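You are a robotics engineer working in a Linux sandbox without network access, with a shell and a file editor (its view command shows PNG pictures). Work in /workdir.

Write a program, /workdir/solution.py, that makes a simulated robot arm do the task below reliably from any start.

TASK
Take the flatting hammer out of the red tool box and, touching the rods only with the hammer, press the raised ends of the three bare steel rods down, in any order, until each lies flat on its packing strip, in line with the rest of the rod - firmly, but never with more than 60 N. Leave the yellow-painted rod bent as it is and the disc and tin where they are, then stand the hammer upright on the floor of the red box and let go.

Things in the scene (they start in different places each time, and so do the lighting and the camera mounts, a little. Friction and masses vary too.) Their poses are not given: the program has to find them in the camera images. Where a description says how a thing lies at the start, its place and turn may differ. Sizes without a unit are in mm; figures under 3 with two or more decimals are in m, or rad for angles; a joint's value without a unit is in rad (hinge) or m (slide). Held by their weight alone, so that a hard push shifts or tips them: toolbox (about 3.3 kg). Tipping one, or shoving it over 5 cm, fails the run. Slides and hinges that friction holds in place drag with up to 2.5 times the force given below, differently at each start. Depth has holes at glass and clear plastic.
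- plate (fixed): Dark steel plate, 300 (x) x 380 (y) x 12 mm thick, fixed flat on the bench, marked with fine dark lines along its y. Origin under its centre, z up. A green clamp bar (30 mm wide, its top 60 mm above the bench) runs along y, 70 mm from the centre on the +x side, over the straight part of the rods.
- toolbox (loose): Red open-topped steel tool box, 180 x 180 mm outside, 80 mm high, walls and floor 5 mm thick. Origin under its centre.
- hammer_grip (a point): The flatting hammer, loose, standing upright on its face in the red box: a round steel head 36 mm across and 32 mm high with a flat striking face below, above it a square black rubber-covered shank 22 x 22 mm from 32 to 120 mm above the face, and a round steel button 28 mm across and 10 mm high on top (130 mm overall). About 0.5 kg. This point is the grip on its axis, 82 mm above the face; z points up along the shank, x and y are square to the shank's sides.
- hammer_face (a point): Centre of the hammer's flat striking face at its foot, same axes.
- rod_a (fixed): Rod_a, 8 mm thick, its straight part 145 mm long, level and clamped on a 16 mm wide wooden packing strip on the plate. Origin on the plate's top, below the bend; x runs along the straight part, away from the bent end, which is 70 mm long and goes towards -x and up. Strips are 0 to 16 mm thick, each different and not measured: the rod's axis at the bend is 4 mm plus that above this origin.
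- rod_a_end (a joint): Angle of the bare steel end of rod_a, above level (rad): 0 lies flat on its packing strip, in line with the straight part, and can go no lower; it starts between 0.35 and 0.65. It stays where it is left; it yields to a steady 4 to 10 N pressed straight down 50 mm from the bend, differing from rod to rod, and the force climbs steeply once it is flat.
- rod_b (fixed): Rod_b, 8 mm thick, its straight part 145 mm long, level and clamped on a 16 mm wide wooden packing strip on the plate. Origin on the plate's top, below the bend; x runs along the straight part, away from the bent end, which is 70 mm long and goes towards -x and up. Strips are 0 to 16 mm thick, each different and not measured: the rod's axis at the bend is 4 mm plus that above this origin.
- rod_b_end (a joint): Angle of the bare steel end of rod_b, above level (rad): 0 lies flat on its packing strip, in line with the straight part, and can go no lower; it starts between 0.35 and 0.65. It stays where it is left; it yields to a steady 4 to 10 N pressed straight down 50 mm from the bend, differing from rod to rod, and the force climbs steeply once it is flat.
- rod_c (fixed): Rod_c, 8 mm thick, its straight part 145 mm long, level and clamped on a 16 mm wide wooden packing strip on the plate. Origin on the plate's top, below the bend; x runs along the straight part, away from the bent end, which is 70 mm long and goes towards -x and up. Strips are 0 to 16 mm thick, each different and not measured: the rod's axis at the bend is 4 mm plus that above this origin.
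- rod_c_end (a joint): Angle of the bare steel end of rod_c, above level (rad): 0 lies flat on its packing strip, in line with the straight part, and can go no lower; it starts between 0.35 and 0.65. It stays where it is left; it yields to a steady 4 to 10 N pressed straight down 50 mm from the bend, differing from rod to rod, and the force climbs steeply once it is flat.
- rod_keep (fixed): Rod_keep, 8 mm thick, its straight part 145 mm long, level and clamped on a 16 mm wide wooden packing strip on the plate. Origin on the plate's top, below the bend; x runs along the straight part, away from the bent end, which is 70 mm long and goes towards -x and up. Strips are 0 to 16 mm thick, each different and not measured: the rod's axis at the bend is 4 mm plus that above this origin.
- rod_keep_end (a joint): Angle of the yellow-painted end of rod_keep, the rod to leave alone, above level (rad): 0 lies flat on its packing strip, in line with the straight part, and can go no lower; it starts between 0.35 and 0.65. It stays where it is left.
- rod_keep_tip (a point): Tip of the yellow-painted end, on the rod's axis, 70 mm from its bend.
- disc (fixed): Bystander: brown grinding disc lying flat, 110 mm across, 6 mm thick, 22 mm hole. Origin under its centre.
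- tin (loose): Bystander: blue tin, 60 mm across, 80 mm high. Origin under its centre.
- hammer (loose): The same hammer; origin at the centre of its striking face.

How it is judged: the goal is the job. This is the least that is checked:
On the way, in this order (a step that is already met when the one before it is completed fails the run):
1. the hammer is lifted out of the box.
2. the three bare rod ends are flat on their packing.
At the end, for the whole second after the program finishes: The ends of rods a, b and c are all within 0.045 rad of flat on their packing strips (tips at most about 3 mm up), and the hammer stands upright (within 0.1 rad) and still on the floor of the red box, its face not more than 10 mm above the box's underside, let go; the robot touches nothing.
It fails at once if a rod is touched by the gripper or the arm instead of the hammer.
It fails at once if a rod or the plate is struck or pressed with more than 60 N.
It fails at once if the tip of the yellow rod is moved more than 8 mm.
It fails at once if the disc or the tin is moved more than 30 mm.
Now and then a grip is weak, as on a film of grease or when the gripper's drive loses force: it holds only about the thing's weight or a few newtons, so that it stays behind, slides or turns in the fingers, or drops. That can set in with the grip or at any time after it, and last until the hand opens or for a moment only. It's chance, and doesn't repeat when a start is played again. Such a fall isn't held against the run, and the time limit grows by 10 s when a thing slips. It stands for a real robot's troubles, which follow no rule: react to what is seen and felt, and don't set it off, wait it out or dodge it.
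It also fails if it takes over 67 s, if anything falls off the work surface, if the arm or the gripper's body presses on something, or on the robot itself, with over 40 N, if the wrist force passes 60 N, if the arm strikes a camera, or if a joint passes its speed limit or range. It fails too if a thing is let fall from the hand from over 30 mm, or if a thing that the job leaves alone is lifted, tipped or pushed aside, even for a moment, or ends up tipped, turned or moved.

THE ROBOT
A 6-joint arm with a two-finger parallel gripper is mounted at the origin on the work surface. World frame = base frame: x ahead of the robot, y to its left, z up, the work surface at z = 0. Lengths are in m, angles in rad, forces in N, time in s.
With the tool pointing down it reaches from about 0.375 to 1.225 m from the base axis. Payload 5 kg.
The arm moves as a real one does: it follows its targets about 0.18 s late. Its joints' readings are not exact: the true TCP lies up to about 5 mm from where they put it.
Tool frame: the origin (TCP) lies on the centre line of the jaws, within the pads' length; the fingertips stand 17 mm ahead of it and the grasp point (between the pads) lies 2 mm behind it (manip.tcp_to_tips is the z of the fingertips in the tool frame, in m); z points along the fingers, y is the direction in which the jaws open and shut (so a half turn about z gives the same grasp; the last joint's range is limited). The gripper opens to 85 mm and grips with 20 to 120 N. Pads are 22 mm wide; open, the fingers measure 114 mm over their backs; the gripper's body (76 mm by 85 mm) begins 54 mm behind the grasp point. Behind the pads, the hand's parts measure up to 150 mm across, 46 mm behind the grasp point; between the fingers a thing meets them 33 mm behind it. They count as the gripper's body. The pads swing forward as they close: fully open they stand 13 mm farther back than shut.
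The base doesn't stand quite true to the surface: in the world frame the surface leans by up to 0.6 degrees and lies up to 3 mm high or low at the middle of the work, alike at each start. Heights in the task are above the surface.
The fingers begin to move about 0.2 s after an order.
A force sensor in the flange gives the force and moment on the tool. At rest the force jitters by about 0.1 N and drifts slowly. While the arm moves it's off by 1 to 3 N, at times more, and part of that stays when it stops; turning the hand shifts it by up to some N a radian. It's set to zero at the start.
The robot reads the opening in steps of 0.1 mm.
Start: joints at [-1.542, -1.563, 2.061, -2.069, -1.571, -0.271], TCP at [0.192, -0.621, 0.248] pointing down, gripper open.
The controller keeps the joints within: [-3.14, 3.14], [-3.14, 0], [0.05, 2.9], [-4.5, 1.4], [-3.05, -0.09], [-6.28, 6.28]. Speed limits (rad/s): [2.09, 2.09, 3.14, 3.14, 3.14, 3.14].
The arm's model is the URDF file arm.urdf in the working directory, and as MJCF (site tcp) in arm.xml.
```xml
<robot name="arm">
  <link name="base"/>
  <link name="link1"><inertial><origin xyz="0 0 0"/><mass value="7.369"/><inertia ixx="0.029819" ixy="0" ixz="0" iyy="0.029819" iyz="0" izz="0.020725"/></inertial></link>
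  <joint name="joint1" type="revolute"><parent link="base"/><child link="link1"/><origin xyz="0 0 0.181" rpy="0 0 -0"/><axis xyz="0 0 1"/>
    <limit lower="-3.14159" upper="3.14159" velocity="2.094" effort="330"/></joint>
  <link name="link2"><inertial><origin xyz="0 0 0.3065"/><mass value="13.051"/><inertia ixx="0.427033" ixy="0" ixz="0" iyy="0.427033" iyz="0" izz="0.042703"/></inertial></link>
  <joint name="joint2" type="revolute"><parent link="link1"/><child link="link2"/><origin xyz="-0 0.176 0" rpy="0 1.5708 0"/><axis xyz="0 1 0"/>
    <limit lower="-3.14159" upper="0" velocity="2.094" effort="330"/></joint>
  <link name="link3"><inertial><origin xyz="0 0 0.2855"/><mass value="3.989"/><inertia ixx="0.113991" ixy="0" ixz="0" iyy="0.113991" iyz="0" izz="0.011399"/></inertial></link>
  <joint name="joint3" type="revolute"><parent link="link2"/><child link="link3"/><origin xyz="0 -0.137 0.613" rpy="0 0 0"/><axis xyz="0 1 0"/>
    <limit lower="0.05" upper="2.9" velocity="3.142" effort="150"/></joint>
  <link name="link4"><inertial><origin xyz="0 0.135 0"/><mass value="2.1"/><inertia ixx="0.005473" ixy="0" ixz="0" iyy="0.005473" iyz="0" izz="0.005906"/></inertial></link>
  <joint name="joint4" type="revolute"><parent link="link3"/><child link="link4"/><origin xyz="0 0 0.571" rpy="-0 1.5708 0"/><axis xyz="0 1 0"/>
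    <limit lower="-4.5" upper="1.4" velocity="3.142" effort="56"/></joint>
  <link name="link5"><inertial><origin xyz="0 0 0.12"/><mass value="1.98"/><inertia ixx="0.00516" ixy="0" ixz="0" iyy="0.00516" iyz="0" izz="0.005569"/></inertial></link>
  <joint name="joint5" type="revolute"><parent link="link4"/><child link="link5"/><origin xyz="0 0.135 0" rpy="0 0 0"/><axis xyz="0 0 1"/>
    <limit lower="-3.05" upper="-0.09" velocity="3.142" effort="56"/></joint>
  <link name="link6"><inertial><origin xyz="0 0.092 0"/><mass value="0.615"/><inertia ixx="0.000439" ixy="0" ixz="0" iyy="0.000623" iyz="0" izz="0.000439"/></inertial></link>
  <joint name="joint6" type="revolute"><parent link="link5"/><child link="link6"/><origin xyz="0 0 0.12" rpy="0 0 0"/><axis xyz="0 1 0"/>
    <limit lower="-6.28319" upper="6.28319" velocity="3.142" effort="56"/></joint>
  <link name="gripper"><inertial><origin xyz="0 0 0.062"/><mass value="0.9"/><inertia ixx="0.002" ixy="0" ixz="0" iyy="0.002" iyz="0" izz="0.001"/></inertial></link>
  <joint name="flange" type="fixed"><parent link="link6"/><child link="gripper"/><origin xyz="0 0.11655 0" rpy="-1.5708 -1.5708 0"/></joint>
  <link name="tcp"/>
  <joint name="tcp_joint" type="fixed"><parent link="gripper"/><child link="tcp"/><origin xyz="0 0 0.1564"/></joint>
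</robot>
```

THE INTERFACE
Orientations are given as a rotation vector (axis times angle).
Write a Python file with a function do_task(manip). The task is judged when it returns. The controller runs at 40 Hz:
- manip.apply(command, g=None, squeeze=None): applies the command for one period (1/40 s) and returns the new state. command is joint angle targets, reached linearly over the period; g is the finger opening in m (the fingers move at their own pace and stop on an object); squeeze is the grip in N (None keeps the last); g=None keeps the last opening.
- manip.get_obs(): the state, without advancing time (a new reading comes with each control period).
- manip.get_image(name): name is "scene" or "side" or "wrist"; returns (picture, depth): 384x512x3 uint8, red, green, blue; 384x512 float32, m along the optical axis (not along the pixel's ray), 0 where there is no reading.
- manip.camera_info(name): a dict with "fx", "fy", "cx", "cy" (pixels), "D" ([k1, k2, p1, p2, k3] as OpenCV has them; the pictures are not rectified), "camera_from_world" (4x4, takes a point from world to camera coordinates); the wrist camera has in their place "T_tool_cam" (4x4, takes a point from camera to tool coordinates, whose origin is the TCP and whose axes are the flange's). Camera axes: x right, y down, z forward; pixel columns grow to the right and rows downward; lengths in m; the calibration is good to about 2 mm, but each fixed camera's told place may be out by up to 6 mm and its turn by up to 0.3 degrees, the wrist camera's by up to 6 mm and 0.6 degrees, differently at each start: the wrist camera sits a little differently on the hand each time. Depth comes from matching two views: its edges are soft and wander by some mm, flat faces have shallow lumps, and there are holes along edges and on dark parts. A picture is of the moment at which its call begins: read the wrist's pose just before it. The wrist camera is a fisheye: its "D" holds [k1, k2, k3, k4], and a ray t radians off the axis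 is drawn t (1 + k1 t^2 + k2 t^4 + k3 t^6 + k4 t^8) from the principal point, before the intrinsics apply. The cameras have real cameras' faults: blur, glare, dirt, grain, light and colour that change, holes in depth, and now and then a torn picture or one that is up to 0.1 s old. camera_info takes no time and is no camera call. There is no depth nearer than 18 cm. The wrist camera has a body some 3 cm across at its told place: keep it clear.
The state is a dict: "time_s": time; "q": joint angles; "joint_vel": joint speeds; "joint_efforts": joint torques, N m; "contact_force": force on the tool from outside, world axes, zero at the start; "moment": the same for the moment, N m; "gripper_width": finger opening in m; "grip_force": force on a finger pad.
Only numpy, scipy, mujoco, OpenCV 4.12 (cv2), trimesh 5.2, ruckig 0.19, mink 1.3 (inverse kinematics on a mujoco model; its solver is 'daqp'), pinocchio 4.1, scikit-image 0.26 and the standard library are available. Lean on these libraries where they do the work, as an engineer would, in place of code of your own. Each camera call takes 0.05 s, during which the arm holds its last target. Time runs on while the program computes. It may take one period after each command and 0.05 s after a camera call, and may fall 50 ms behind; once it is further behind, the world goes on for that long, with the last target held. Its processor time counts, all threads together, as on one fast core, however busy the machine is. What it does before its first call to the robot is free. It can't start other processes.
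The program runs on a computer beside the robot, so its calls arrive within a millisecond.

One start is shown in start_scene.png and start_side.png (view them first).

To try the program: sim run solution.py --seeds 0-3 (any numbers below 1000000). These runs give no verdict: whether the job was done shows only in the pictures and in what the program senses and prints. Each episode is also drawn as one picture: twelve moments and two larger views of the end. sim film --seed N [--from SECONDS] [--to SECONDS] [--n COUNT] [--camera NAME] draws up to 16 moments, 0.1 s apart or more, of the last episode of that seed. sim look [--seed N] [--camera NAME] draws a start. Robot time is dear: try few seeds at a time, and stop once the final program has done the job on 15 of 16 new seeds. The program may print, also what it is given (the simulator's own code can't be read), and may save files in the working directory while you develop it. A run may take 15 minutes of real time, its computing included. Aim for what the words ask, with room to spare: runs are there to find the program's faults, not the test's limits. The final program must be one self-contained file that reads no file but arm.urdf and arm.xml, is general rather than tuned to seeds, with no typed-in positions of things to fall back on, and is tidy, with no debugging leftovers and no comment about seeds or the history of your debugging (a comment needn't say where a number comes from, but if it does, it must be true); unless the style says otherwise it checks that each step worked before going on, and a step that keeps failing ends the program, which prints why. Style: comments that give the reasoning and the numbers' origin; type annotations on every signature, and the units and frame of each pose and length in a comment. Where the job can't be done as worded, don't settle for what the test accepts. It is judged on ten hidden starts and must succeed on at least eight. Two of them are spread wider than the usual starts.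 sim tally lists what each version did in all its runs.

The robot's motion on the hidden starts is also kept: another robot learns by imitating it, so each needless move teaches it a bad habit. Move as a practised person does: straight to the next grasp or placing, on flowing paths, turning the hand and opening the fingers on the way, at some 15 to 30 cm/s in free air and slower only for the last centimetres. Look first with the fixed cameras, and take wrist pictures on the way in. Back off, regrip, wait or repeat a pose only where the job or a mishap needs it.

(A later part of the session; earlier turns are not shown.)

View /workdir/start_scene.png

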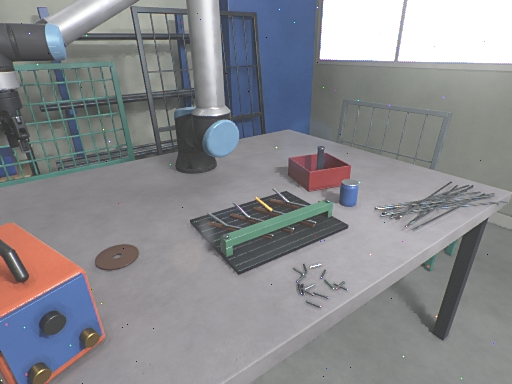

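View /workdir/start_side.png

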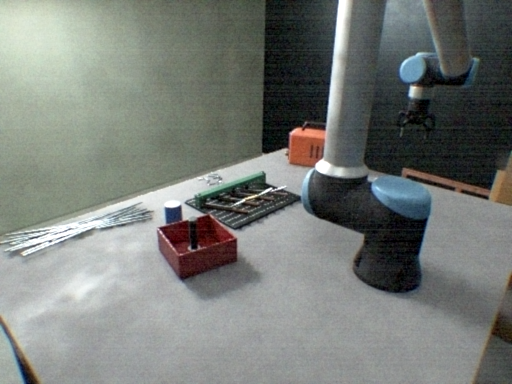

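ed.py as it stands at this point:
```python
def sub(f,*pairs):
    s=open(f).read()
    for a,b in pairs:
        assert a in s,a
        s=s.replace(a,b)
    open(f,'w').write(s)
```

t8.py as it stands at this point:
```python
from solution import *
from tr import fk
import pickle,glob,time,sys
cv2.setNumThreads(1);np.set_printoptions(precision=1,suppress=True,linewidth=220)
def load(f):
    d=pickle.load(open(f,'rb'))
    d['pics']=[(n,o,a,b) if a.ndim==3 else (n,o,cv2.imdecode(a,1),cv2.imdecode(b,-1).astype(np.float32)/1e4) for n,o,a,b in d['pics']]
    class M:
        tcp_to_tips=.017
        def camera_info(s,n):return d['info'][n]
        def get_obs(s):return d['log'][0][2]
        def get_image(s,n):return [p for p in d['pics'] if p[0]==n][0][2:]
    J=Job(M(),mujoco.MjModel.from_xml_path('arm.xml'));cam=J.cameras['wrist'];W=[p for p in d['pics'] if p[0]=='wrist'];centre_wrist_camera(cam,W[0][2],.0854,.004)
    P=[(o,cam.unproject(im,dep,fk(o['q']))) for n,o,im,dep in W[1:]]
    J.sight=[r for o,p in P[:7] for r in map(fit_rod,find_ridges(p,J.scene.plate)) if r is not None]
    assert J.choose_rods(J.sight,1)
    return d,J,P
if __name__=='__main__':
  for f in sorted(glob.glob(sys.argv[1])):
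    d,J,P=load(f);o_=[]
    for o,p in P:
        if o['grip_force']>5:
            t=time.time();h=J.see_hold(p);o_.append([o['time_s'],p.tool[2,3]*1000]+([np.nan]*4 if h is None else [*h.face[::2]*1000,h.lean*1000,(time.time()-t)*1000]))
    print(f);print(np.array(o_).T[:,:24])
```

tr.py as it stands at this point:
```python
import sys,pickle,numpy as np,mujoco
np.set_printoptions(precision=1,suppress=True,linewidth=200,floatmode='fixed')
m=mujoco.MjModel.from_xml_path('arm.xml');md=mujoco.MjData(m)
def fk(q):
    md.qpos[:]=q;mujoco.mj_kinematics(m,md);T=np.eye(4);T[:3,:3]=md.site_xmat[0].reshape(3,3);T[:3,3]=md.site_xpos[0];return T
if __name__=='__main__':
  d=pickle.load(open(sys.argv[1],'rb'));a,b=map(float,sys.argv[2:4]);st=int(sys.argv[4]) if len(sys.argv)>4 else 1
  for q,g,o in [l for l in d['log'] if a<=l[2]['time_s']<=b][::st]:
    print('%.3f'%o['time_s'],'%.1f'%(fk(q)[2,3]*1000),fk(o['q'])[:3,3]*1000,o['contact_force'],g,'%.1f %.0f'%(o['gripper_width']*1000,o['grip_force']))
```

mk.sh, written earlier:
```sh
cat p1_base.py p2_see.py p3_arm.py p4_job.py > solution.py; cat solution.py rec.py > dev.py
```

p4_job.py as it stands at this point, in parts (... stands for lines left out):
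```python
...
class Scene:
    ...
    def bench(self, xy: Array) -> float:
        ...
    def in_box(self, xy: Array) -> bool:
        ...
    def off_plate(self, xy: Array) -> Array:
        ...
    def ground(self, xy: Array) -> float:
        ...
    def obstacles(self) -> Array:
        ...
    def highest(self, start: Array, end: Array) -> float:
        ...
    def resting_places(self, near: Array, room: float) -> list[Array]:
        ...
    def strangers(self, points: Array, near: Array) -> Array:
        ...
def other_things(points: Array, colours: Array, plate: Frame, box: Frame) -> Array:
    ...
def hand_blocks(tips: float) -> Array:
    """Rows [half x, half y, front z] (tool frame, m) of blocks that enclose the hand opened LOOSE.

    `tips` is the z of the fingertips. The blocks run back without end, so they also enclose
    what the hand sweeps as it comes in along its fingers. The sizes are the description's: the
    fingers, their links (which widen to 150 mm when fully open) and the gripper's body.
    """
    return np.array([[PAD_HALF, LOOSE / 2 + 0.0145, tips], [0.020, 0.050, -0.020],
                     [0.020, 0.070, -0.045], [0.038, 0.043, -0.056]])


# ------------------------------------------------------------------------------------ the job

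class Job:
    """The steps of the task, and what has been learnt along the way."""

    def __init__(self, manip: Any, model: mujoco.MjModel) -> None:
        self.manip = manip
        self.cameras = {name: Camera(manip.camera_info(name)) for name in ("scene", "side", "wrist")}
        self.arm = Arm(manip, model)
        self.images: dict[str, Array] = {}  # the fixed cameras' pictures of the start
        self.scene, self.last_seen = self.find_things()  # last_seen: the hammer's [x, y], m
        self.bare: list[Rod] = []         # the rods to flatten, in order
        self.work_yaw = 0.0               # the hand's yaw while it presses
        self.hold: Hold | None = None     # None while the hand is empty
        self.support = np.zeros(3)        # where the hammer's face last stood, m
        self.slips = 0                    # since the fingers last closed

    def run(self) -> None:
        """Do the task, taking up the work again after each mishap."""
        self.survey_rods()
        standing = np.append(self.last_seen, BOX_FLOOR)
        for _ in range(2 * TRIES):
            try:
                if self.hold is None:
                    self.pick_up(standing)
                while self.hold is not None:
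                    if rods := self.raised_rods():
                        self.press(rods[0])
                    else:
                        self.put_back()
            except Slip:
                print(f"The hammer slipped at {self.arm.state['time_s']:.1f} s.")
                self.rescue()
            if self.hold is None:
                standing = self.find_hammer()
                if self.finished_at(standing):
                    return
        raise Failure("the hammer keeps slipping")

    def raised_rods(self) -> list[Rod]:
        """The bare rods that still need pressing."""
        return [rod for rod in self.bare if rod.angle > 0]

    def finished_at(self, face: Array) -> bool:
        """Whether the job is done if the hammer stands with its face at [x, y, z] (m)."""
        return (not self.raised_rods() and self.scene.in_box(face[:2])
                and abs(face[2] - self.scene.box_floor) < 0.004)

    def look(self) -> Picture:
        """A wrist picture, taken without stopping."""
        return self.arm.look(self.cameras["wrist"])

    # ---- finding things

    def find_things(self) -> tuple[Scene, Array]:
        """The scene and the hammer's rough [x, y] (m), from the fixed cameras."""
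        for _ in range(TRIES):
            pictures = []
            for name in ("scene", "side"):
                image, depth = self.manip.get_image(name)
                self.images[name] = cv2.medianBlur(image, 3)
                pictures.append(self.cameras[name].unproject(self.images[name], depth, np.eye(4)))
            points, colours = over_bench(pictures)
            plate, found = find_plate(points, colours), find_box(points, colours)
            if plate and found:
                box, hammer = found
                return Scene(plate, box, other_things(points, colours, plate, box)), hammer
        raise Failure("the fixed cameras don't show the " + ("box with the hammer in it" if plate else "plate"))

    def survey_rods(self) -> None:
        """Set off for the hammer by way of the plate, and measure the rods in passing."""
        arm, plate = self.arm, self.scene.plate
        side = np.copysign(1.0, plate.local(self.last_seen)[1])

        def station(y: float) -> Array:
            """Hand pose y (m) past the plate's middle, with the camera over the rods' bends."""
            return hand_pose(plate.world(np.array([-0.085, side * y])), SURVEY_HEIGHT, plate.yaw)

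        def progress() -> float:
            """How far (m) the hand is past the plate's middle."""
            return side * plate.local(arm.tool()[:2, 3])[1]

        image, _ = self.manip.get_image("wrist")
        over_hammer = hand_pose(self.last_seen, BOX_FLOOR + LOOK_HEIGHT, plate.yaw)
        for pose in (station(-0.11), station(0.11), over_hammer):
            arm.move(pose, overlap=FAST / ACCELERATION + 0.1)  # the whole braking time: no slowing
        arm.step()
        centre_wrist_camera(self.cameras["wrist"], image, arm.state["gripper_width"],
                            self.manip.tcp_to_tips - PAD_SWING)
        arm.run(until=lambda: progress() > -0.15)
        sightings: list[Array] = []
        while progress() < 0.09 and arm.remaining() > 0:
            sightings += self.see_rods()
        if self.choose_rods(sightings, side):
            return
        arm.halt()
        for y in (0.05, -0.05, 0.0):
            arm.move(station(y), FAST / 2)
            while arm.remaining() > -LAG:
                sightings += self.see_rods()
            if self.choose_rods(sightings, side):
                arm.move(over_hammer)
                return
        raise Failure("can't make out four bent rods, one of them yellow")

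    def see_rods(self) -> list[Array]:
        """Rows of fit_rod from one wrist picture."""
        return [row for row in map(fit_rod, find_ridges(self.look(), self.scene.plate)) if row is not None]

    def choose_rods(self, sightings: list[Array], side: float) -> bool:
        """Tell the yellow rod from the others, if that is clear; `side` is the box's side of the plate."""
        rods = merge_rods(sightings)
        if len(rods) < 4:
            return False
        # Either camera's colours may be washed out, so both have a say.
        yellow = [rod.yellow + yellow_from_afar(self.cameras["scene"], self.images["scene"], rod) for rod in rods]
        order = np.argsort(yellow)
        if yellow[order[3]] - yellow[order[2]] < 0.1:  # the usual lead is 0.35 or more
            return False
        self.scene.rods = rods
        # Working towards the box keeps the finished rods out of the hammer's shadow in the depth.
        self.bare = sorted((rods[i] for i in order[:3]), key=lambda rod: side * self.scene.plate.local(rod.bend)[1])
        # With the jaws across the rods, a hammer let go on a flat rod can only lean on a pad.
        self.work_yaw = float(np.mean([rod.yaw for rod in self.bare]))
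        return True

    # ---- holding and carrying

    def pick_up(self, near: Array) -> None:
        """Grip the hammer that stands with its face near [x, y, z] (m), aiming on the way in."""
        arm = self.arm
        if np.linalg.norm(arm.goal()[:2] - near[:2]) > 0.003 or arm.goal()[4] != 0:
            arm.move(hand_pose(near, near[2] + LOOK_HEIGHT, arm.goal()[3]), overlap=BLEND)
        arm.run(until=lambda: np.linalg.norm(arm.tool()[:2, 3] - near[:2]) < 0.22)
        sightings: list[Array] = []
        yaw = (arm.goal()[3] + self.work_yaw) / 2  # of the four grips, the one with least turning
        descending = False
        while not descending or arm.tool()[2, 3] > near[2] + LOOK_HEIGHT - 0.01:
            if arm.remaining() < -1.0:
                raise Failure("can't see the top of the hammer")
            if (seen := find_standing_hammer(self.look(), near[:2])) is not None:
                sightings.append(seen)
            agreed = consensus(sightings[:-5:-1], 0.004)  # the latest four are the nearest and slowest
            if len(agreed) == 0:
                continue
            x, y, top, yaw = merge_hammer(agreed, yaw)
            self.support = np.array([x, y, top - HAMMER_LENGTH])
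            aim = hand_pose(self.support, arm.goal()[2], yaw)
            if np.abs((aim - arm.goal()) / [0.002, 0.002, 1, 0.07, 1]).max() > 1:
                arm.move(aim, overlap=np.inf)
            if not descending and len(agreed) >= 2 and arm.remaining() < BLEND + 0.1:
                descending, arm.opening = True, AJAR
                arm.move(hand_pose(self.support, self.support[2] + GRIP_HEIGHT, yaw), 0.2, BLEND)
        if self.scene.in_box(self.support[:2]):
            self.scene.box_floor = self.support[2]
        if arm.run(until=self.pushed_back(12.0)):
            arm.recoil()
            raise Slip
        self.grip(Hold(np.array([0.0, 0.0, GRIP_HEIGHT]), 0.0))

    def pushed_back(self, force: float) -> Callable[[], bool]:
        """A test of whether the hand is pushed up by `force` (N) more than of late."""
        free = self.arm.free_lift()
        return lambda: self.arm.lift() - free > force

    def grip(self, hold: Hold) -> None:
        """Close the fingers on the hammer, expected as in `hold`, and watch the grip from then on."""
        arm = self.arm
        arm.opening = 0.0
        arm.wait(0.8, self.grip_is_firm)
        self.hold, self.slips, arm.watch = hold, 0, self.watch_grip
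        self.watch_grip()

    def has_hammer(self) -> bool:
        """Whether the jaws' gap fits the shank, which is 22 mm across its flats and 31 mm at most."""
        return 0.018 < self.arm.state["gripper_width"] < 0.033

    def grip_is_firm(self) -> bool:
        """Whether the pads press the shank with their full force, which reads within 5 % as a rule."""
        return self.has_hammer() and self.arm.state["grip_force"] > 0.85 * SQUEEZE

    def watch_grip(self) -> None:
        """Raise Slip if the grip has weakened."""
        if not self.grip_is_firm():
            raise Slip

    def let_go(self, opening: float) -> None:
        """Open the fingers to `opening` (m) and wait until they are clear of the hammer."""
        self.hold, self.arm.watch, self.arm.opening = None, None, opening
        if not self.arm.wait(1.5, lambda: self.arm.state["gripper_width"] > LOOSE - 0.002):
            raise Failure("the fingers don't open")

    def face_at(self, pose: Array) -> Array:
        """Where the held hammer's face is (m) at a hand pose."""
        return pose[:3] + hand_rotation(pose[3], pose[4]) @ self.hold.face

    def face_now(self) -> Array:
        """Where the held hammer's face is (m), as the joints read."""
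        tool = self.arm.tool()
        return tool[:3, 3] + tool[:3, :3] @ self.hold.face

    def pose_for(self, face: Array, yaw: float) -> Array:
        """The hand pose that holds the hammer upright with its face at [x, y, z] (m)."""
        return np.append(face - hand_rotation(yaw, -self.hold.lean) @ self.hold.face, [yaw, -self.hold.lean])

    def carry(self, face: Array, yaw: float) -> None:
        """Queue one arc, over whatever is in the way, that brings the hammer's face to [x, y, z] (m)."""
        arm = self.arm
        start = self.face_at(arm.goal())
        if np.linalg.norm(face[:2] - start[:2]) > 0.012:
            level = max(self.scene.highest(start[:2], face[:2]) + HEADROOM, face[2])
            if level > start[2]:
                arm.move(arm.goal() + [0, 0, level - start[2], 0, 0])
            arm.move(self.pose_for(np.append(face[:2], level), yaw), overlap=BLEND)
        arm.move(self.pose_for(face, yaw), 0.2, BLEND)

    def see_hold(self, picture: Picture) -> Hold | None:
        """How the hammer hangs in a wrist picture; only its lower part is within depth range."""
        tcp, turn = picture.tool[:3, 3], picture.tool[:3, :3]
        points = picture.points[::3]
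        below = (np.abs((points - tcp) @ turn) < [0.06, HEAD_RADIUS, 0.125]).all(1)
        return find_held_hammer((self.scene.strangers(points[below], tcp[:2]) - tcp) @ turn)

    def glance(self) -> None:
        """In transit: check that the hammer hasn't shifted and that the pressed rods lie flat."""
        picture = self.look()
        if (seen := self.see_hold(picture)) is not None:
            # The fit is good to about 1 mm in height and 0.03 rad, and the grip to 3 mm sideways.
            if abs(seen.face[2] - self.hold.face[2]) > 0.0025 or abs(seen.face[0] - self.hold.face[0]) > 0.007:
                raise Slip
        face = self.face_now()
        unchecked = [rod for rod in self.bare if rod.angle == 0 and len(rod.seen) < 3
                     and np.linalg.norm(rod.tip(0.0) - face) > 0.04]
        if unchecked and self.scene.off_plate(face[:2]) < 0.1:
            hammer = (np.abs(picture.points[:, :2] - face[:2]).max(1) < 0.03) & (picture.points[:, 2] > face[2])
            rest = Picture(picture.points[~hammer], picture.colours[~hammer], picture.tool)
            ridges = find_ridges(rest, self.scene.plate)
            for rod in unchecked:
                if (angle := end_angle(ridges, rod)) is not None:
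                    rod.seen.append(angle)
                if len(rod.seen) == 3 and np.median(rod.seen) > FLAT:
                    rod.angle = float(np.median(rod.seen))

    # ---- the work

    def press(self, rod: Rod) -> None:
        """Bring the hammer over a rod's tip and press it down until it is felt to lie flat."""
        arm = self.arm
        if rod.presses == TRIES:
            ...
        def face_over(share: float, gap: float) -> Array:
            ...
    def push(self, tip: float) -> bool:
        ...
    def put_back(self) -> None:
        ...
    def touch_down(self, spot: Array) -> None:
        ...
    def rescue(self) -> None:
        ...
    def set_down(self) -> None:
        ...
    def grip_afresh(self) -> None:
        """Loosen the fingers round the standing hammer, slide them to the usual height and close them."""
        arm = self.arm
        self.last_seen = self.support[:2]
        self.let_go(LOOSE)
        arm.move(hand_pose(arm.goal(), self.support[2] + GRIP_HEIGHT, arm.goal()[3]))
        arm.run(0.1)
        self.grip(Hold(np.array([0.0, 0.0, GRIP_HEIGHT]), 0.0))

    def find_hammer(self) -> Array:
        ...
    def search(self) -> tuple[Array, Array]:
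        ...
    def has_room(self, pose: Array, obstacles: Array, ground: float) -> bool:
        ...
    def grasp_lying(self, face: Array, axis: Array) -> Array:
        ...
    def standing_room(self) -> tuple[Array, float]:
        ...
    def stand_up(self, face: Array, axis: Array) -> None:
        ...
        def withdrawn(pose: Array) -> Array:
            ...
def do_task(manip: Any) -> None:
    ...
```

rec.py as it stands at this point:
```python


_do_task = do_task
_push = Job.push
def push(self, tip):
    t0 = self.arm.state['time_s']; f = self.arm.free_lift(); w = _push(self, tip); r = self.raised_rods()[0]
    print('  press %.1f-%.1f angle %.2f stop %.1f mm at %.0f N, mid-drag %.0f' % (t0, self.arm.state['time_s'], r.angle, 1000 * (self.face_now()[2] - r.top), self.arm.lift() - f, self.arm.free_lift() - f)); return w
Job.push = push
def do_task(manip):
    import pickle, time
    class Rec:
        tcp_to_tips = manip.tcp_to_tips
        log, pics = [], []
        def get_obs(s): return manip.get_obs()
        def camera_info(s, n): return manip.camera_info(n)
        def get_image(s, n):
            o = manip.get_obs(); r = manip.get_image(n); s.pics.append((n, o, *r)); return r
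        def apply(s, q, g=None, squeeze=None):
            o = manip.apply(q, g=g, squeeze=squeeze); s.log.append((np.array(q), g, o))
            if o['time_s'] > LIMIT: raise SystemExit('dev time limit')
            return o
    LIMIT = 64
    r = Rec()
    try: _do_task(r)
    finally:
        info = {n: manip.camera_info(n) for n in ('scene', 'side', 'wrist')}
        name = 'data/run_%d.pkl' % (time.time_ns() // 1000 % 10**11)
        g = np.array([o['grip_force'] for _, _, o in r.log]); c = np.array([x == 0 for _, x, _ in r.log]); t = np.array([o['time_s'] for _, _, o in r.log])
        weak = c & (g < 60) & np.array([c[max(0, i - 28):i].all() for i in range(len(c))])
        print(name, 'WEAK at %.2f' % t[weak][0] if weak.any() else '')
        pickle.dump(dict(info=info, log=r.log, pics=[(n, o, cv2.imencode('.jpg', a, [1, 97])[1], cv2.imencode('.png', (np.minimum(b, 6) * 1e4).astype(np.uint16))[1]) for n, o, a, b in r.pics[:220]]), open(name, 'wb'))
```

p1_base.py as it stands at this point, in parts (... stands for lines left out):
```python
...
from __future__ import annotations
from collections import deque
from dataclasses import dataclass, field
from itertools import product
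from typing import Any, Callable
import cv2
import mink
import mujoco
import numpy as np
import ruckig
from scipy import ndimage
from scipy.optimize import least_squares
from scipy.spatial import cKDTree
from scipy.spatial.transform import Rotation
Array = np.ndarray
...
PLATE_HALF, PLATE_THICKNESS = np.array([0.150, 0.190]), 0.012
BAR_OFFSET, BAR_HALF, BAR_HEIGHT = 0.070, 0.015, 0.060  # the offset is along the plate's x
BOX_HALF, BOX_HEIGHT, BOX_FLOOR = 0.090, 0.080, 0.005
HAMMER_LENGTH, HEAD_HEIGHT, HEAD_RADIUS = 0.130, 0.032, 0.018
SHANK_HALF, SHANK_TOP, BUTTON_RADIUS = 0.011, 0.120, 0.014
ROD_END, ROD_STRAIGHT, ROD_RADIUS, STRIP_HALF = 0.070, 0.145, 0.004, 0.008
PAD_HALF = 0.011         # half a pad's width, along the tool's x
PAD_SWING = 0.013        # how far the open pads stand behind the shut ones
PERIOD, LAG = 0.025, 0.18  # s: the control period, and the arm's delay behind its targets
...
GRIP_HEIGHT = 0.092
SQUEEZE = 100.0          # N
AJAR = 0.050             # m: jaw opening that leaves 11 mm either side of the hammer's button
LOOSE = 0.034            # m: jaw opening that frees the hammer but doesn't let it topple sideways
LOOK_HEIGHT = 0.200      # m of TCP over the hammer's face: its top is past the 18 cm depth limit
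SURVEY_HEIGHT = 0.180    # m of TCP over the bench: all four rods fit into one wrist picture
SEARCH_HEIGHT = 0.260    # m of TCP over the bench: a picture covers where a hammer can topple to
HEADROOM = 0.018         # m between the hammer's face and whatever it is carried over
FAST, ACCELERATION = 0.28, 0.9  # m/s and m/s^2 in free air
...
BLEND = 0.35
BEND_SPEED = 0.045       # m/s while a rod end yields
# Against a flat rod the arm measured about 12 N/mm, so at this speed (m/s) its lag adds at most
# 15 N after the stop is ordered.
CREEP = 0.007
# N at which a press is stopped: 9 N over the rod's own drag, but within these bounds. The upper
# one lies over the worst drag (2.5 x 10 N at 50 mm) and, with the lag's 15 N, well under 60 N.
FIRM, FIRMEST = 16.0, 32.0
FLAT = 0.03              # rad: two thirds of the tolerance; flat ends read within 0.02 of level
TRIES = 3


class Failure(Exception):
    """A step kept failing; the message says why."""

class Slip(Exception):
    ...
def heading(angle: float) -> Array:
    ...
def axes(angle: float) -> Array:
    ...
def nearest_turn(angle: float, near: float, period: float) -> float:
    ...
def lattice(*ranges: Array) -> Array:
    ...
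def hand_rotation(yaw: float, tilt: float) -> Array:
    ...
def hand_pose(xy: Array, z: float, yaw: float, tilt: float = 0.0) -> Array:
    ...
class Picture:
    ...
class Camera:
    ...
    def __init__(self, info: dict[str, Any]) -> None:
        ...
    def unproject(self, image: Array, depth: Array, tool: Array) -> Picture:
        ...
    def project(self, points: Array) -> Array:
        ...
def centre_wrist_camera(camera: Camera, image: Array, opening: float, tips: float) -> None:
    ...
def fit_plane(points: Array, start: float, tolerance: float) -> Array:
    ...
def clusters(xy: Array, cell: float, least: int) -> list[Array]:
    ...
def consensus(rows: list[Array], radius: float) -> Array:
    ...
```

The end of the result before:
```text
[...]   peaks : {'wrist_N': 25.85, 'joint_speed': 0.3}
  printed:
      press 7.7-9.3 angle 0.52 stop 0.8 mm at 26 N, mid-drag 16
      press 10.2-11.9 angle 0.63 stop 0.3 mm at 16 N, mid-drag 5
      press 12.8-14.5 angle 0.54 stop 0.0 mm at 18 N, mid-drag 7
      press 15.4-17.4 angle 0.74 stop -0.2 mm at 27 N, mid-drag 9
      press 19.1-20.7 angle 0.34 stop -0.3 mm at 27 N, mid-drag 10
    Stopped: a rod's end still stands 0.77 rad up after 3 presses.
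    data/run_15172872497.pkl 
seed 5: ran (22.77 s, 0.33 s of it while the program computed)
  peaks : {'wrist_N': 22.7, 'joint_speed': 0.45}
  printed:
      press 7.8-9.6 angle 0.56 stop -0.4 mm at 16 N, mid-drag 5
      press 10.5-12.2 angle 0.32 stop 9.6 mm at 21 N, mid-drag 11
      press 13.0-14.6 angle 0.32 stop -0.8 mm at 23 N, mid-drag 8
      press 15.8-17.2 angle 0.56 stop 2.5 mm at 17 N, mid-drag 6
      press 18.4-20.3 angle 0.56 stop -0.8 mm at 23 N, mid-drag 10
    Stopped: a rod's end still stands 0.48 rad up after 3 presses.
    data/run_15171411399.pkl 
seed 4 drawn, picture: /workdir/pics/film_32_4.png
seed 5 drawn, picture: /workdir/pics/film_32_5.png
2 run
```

```bash
cd /workdir; python - <<'E'
from ed import sub
s=open('p4_job.py').read()
a=s.index("        face = self.face_now()\n        unchecked");b=s.index("    # ---- the work")
s=s[:a]+'''        self.check_rods(picture)

    def check_rods(self, picture: Picture) -> None:
        """Note the angles of the pressed rod ends; one that three pictures show raised is due again."""
        hammer = picture.tool[:2, 3]
        # The hammer's soft edges trail down through the depth, so what is near it doesn't count.
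        unchecked = [rod for rod in self.bare if rod.angle == 0 and len(rod.seen) < 3
                     and 0.05 < np.linalg.norm(rod.tip(0.0)[:2] - hammer) < 0.22]
        if not unchecked:
            return
        apart = np.linalg.norm(picture.points[:, :2] - hammer, axis=1) > 0.035
        ridges = find_ridges(Picture(picture.points[apart], picture.colours[apart], picture.tool), self.scene.plate)
        for rod in unchecked:
            if (angle := end_angle(ridges, rod)) is not None:
                rod.seen.append(angle)
            if len(rod.seen) == 3 and min(rod.seen) > FLAT:
                rod.angle = float(np.median(rod.seen))

'''+s[b:]
s=s.replace("one that three pictures show raised","one that three pictures all show raised")
open('p4_job.py','w').write(s)
sub('rec.py',("t0 = self.arm.state['time_s'];","r = min(self.bare, key=lambda r: np.linalg.norm(r.tip(0)[:2] - self.arm.goal()[:2])); t0 = self.arm.state['time_s'];"),("; r = self.raised_rods()[0]",""),
("print(name, ","gaps = np.diff(t); gaps = np.where(gaps > .07, gaps - .075, gaps - .025)\n        print(name, 'stalls', [(round(a, 1), round(b, 3)) for a, b in zip(t.tolist(), gaps.tolist()) if abs(b) > .004], "))
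E
sh mk.sh; cat > t9.py <<'E'
from t8 import *
for f in sorted(glob.glob(sys.argv[1])):
    d,J,P=load(f);print(f)
    t=np.array([l[2]['time_s'] for l in d['log']]);print(np.unique(np.diff(t).round(3),return_counts=True)[1],np.unique(np.diff(t).round(3))*1000)
    o_=[]
    for o,p in P:
        if o['grip_force']>5:
            for r in J.bare:r.angle=0;r.seen=[]
            t=time.time();J.check_rods(p);dt=time.time()-t
            if any(r.seen for r in J.bare):o_.append([o['time_s']]+[r.seen[0]*100 if r.seen else np.nan for r in J.bare]+[dt*1000])
    print(np.array(o_).T[:,:40])
E
python t9.py 'data/run_1517*'
```

```text
data/run_15171411399.pkl
[615  74] [25.0 75.0]
[[ 6.6  6.7  6.8  7.0  7.1  7.2  7.3  7.5  7.6  7.7  9.7  9.8  9.9 10.1 10.2 10.3 10.4 12.3 12.4 12.6 12.7 12.8 12.9 14.7 14.8 14.9 15.1 15.2 15.3 15.4 15.6 15.7 17.3 17.4 17.6 17.7 17.8 17.9 18.1 18.2]
 [ nan  nan  nan  nan 55.4 55.6 56.3 56.3 56.3  nan  nan  nan  nan  nan  nan  nan -1.2 -0.9 -0.8 -0.3 -0.5 -0.9  nan  nan  nan  nan  nan  nan  nan -1.1 -1.3 -0.9 -1.0 -1.0 -0.9 -0.9 -1.2 -0.7 -0.1 -0.7]
 [ nan  nan 48.2 49.1 49.6 49.3  nan  nan  nan 50.0 48.8 49.7 50.3 50.0 50.6 50.5  nan  nan  nan  nan  nan  nan  nan -0.9 -0.6 -0.6 -0.9 -0.4 -1.5  nan  nan  nan -0.8 -0.4 -0.7 -0.4 -0.5 -1.0  nan  nan]
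 [32.8 34.3 34.4 34.2  nan  nan  nan 35.0 34.6 34.8 36.1 35.5 35.3 35.2 35.0 34.5 34.9 34.7 34.9 35.1 35.2 34.4 35.0 35.7 35.2 35.1 34.5 34.6 35.0 34.7 34.6  nan  nan  nan  nan  nan  nan  nan -1.1  0.4]
 [11.5 13.2 14.1 14.2 15.7 15.0 15.6 15.9 16.2 16.4 18.4 18.4 18.9 18.7 17.9 17.5 17.8 19.3 19.2 19.1 19.3 18.6 18.9 20.1 19.6 20.1 19.2 18.3 20.8 18.6 17.6 17.6 16.7 16.8 17.5 16.8 16.7 16.6 16.5 16.9]]
data/run_15172872497.pkl
[629  74] [25.0 75.0]
[[ 6.7  6.8  7.0  7.1  7.2  7.3  7.5  7.6  9.4  9.5  9.7  9.8  9.9 10.0 12.0 12.1 12.2 12.4 12.5 12.6 14.6 14.7 14.8 14.9 15.1 15.2 15.3 17.5 17.6 17.8 17.9 18.0 18.1 18.3 18.4 18.5 18.6 18.8 18.9 19.0]
 [ nan  nan 53.1 53.3 52.6 52.3 52.9  nan  nan  nan  nan  nan  nan  nan -0.8 -0.8 -1.1 -1.1 -0.7 -1.1 -0.6 -0.8 -0.8 -0.8 -0.5 -0.5 -0.6 -1.0 -0.9 -1.1 -0.5 -1.0 -1.1 -0.4 -1.2  0.6 -0.9 -0.7 -0.2 -0.9]
 [63.6 63.3 63.2 63.5 63.4  nan  nan  nan 62.6 62.7 62.7 62.9 62.5  nan  nan  nan  nan  nan  nan  nan -0.2 -0.4 -0.4 -0.2 -0.8 -0.7 -0.9  nan  nan  nan  nan  nan  nan  nan -0.9 -0.7 -1.0 -0.4 -1.7 -0.1]
 [54.4 53.6 54.5  nan  nan 54.6 54.4 53.9 52.1 52.8 53.7 53.9 53.9 54.2 54.2 54.3 54.4 54.2 54.7 54.5  nan  nan  nan  nan  nan  nan  nan -1.3 -1.4 -1.3 -1.5 -1.0 -1.2  nan  nan  nan  nan  nan  nan  nan]
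 [13.2 13.5 13.8 13.9 14.6 14.8 15.4 15.5 18.3 18.0 18.2 17.9 17.4 16.7 18.8 18.2 17.9 18.0 16.9 16.8 17.0 17.0 17.2 17.3 16.7 16.4 16.3 18.7 18.7 18.4 17.8 17.0 16.0 15.3 14.7 13.9 14.1 14.0 14.5 15.7]]
```

```bash
cd /workdir; rm data/run_150* data/run_144*; python - <<'E'
from ed import sub
sub('p4_job.py',("min(rod.seen) > FLAT","np.median(rod.seen) > FLAT"),("three pictures all show raised","three pictures show raised"))
sub('p1_base.py',("FLAT = 0.03              # rad: two thirds of the tolerance; flat ends read within 0.02 of level","FLAT = 0.025             # rad: about half the tolerance; flat ends read from -0.02 to 0.01"))
E
sh mk.sh; sim run dev.py --seeds 4-7 | cut -c1-200 | sed 's/(forces.*limit)//'
```

```text
seed 4: ran (19.76 s, 0.26 s of it while the program computed)
  peaks : {'wrist_N': 24.07, 'joint_speed': 0.3}
  printed:
      press 7.6-9.2 angle 0.52 stop 0.7 mm at 26 N, mid-drag 16
      press 10.1-11.8 angle 0.63 stop 0.3 mm at 16 N, mid-drag 6
      press 12.7-14.4 angle 0.54 stop 0.2 mm at 17 N, mid-drag 7
    Done: the hammer stands in the box; the rod ends read -0.007, -0.006, -0.013 (rad).
    data/run_15248147521.pkl stalls [] 
seed 5: ran (19.89 s, 0.27 s of it while the program computed)
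  peaks : {'wrist_N': 20.58, 'joint_speed': 0.45}
  printed:
      press 7.8-9.6 angle 0.56 stop -0.4 mm at 16 N, mid-drag 5
      press 10.5-12.2 angle 0.50 stop -0.2 mm at 21 N, mid-drag 11
      press 13.0-14.5 angle 0.35 stop -0.2 mm at 16 N, mid-drag 5
    Done: the hammer stands in the box; the rod ends read -0.009, -0.010, 0.000 (rad).
    data/run_15247184535.pkl stalls [] 
seed 6: ran (19.35 s, 0.28 s of it while the program computed)
  peaks : {'wrist_N': 27.29, 'joint_speed': 0.4}
  printed:
      press 7.5-8.9 angle 0.52 stop 1.7 mm at 17 N, mid-drag 7
      press 10.1-11.6 angle 0.44 stop 0.8 mm at 22 N, mid-drag 11
      press 12.4-14.1 angle 0.47 stop 0.4 mm at 26 N, mid-drag 16
    Done: the hammer stands in the box; the rod ends read -0.008, -0.015, -0.005 (rad).
    data/run_15253388628.pkl stalls [] 
seed 7: ran (21.57 s, 0.29 s of it while the program computed)
  peaks : {'wrist_N': 24.25, 'joint_speed': 0.33}
  printed:
    The hammer slipped at 5.7 s.
      press 9.8-11.1 angle 0.35 stop 1.9 mm at 19 N, mid-drag 8
      press 12.1-13.5 angle 0.43 stop 1.0 mm at 24 N, mid-drag 13
      press 14.4-16.0 angle 0.50 stop 0.8 mm at 18 N, mid-drag 8
    Done: the hammer stands in the box; the rod ends read -0.005, -0.006, -0.012 (rad).
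    data/run_15264470524.pkl stalls [] 
seed 4 drawn, picture: /workdir/pics/film_36_4.png
seed 5 drawn, picture: /workdir/pics/film_36_5.png
seed 6 drawn, picture: /workdir/pics/film_36_6.png
seed 7 drawn, picture: /workdir/pics/film_36_7.png
4 run
```

```bash
cd /workdir; python tr.py data/run_15264470524.pkl 5.3 7.8 2; cat > plot.py <<'E'
import sys,pickle,numpy as np,cv2
from tr import fk
rows=[]
for f in sys.argv[1:]:
    d=pickle.load(open(f,'rb'));t=np.array([l[2]['time_s'] for l in d['log']]);T=np.array([fk(l[2]['q']) for l in d['log']]);p=T[:,:3,3]
    v=np.r_[0,np.linalg.norm(np.diff(p,axis=0),axis=1)/np.diff(t)];F=np.array([l[2]['contact_force'][2] for l in d['log']]);yaw=np.unwrap(np.arctan2(T[:,1,0],T[:,0,0]));w=np.array([l[2]['gripper_width'] for l in d['log']]);g=np.array([l[2]['grip_force'] for l in d['log']])
    c=np.full((330,1900,3),255,np.uint8);s=1200/t[-1]
    for k in range(int(t[-1])+1):cv2.line(c,(int(k*s),0),(int(k*s),330),(225,225,225));cv2.putText(c,str(k),(int(k*s),325),0,.4,(0,0,0))
    for y,col in((v*900,(255,0,0)),(p[:,2]*1000,(0,150,0)),(F*5+50,(0,0,255)),(yaw*50+150,(200,0,200)),(w*1000,(0,0,0)),(g*.5,(0,180,220))):cv2.polylines(c,[np.c_[t*s,310-y].astype(np.int32)],False,col,1,cv2.LINE_AA)
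    cv2.polylines(c,[np.c_[1520-p[:,1]*600,330-p[:,2]*1000].astype(np.int32)],False,(0,0,0),1,cv2.LINE_AA);cv2.polylines(c,[np.c_[1520-p[:,1]*600,450-p[:,0]*600].astype(np.int32)],False,(0,100,255),1,cv2.LINE_AA);rows.append(c)
cv2.imwrite('v.png',np.vstack(rows))
E
python plot.py data/run_152*
```

View /workdir/v.png

```text
5.300 99.0 [577.6 356.1  99.4] [-3.4  1.0  0.0] 0.0 40.5 0
5.350 99.0 [577.7 356.1  99.3] [-3.8  0.8  0.1] 0.0 33.0 0
5.400 99.0 [577.7 356.1  99.2] [-3.3  1.1  0.3] 0.0 25.4 0
5.450 99.0 [577.9 356.2  99.4] [-1.8  1.6  2.0] 0.0 20.7 98
5.500 99.2 [577.9 356.2  99.4] [-4.0  0.9  4.6] 0.0 20.7 97
5.600 103.9 [577.8 356.1  99.5] [-3.1  1.5 -3.2] 0.0 20.7 98
5.650 113.2 [577.5 356.1  99.9] [-3.4  0.7 -5.0] 0.0 20.7 97
5.750 122.2 [577.3 356.0 105.2] [-3.1  1.6 -2.6] 0.0 21.6 23
5.800 122.2 [577.3 356.0 109.7] [-3.9  0.9 -2.6] 0.0 21.8 21
5.900 122.2 [577.7 356.1 117.3] [-3.2  0.5 -0.7] 0.034 21.8 16
5.950 122.2 [577.8 356.1 119.3] [-4.0  0.4 -1.5] 0.034 21.8 15
6.000 122.2 [577.7 356.1 120.5] [-2.9  0.6 -1.6] 0.034 21.8 15
6.050 122.2 [577.7 356.1 121.2] [-3.0  0.9 -2.1] 0.034 21.6 19
6.100 122.2 [577.7 356.1 121.6] [-3.7  0.8  0.4] 0.034 27.5 0
6.150 122.2 [577.7 356.1 121.9] [-2.8  1.5 -0.0] 0.034 33.5 0
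6.200 122.0 [577.7 356.1 122.0] [-3.1  1.3 -0.2] 0.034 34.0 0
6.250 120.7 [577.7 356.1 122.1] [-3.4  1.4 -0.0] 0.034 34.0 0
6.300 117.4 [577.7 356.1 121.9] [-3.6  1.3  0.5] 0.034 34.0 0
6.350 112.5 [577.8 356.1 121.2] [-2.9  0.8  0.9] 0.034 34.0 0
6.400 107.3 [577.9 356.2 119.4] [-3.0  1.3  0.9] 0.034 34.0 0
6.450 102.8 [577.9 356.2 116.5] [-2.6  1.3  1.1] 0.034 34.0 0
6.500 100.0 [577.9 356.2 112.8] [-3.1  1.3  1.1] 0.034 34.0 0
6.550 99.1 [577.8 356.1 108.9] [-3.0  1.5  0.1] 0.0 34.0 0
6.600 99.1 [577.7 356.1 105.4] [-2.9  0.6  0.4] 0.0 34.0 0
6.650 99.1 [577.6 356.1 102.9] [-2.2  1.6  0.4] 0.0 34.0 0
6.700 99.1 [577.6 356.1 101.3] [-3.3  1.2  0.0] 0.0 34.0 0
6.750 99.1 [577.6 356.1 100.4] [-3.5  0.8 -0.3] 0.0 28.2 0
6.800 99.1 [577.6 356.1  99.8] [-5.6 -4.6 23.8] 0.0 21.2 64
6.850 99.1 [578.1 356.2 100.0] [-5.3 -0.5 11.8] 0.0 20.7 97
6.900 100.6 [578.2 356.2 100.0] [-6.0 -0.7 13.0] 0.0 20.7 97
7.000 106.5 [577.9 356.2 100.1] [-2.3  1.6 -0.7] 0.0 20.7 98
7.100 122.2 [577.2 355.9 103.4] [-3.6  1.4 -4.2] 0.0 20.7 98
7.150 139.3 [577.2 355.9 107.3] [-4.0  0.7 -5.7] 0.0 20.7 98
7.250 157.7 [577.3 356.0 121.9] [-2.7  1.1 -4.3] 0.0 20.7 98
7.350 177.8 [577.5 355.8 142.0] [-2.2  2.2 -3.6] 0.0 20.7 98
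7.400 187.1 [577.7 355.7 152.5] [-2.6  2.2 -5.3] 0.0 20.7 98
7.500 191.4 [576.7 351.8 171.3] [-3.1  2.7 -3.0] 0.0 20.7 98
7.600 192.1 [573.5 341.2 183.5] [-2.6  2.0 -2.2] 0.0 20.7 98
7.650 192.1 [571.1 333.8 186.9] [-1.9  4.1 -4.2] 0.0 20.7 98
7.750 192.1 [564.7 312.6 190.3] [-2.5  2.5 -4.9] 0.0 20.7 98
```

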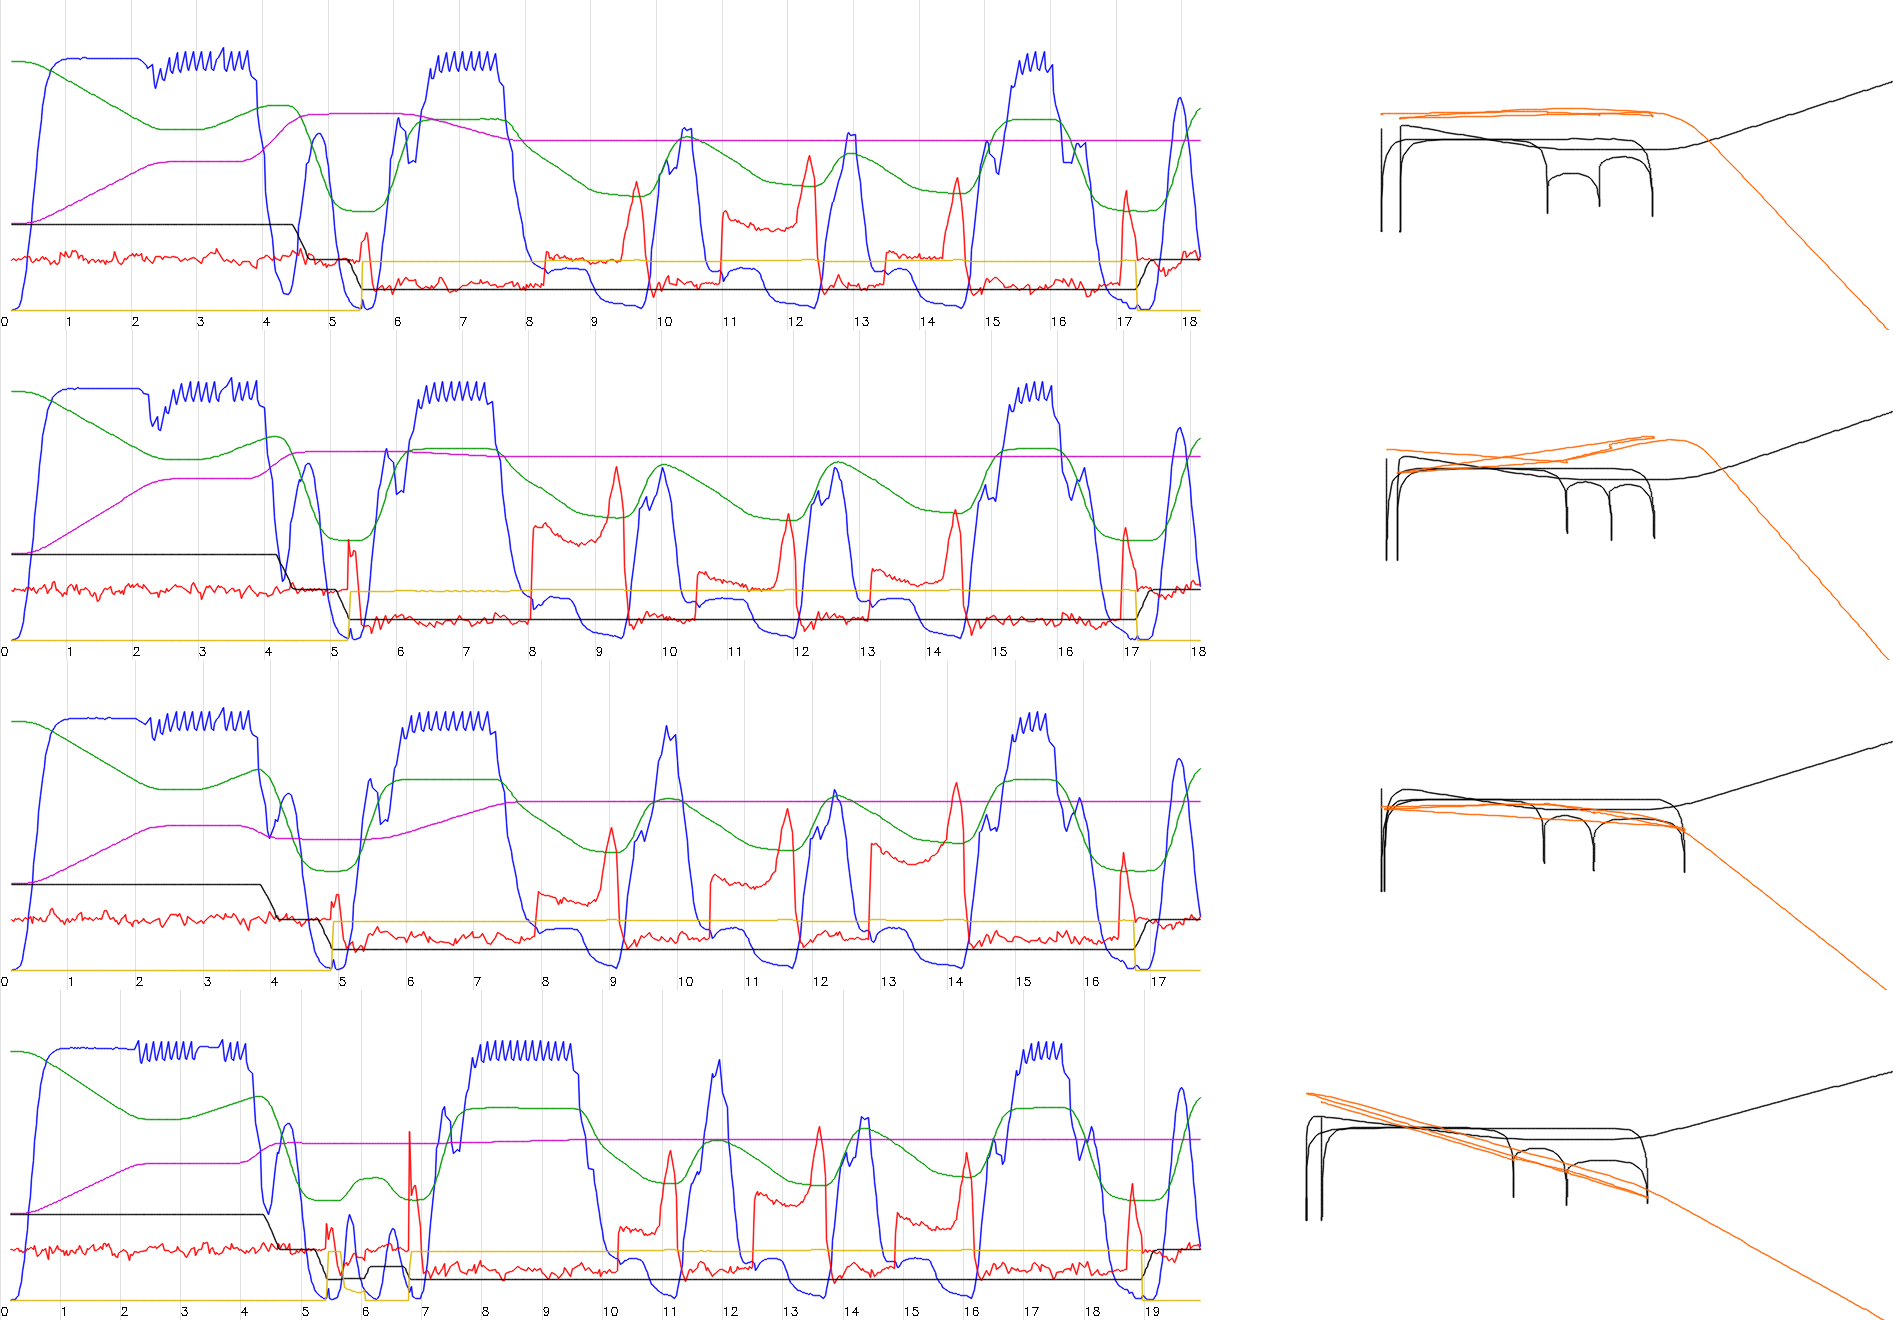

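```bash
cd /workdir; python - <<'E'
from ed import sub
sub('p4_job.py',('''            if not descending and len(agreed) >= 2 and arm.remaining() < BLEND + 0.1:
                descending, arm.opening = True, AJAR
                arm.move(hand_pose(self.support, self.support[2] + GRIP_HEIGHT, yaw), 0.2, BLEND)
''','''            # The last 45 mm across end before the fingertips reach the button; the turn may go on.
            if not descending and len(agreed) >= 2 and np.linalg.norm((aim - arm.target())[:2]) < 0.045:
                descending, arm.opening = True, AJAR
                arm.move(hand_pose(self.support, self.support[2] + GRIP_HEIGHT, yaw), 0.2, 0.8)
'''),("        arm.run(0.1)\n        self.grip(","        arm.run(-0.05)\n        self.grip("))
sub('rec.py',('''            o = manip.apply(q, g=g, squeeze=squeeze);''','''            g_ = g
            if INJECT and s.log:
                now = s.log[-1][2]['time_s']
                if s.t0 is None and s.log[-1][2]['grip_force'] > 80: s.t0 = now
                if s.t0 is not None and not s.over:
                    if g and now < s.t0 + INJECT[0]: s.t0 = None
                    elif g: s.over = True
                    elif INJECT[0] <= now - s.t0 < INJECT[0] + INJECT[1] and s.log[-1][2]['gripper_width'] > .018: g_ = INJECT[2]
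            o = manip.apply(q, g=g_, squeeze=squeeze);'''),("log, pics = [], []","log, pics, t0, over = [], [], None, False"),("_do_task = do_task","INJECT = None\n_do_task = do_task"),("LIMIT = 64","LIMIT = 76"))
E
sh mk.sh; cat > inj.sh <<'E'
# name seeds "(delay,duration,opening)"
sed "s/^INJECT = None/INJECT = $3/" dev.py > inj_$1.py; (echo "== $1 $3"; sim run inj_$1.py --seeds $2 | cut -c1-220 | sed 's/(forces.*limit)//') > inj_$1.txt
E
sh inj.sh a 8 "(1.0,0.5,0.025)"; sh inj.sh b 10 "(1.2,99,0.0219)"; cat inj_a.txt inj_b.txt
```

```text
== a (1.0,0.5,0.025)
seed 8: ran (35.94 s, 0.39 s of it while the program computed)
  peaks : {'wrist_N': 23.66, 'joint_speed': 0.49}
  printed:
    The hammer slipped at 7.0 s.
    The hammer has fallen over; standing it up at 9.7 s.
      press 23.6-25.1 angle 0.39 stop 0.2 mm at 19 N, mid-drag 9
      press 25.9-27.4 angle 0.42 stop 0.2 mm at 17 N, mid-drag 7
      press 28.2-29.8 angle 0.45 stop 0.5 mm at 23 N, mid-drag 13
    Done: the hammer stands in the box; the rod ends read -0.010, -0.013, -0.007 (rad).
    data/run_15346069809.pkl stalls [] WEAK at 6.95
seed 8 drawn, picture: /workdir/pics/film_37_8.png
1 run
== b (1.2,99,0.0219)
seed 10: ran (23.66 s, 0.33 s of it while the program computed)
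  peaks : {'wrist_N': 19.24, 'joint_speed': 0.32}
  printed:
    The hammer slipped at 7.3 s.
      press 11.2-12.7 angle 0.42 stop 1.1 mm at 20 N, mid-drag 10
      press 13.4-14.9 angle 0.40 stop 0.6 mm at 16 N, mid-drag 5
      press 15.9-17.8 angle 0.61 stop 0.0 mm at 20 N, mid-drag 9
    Done: the hammer stands in the box; the rod ends read -0.012, -0.009, -0.010 (rad).
    data/run_15377927504.pkl stalls [] WEAK at 7.30
seed 10 drawn, picture: /workdir/pics/film_38_10.png
1 run
```

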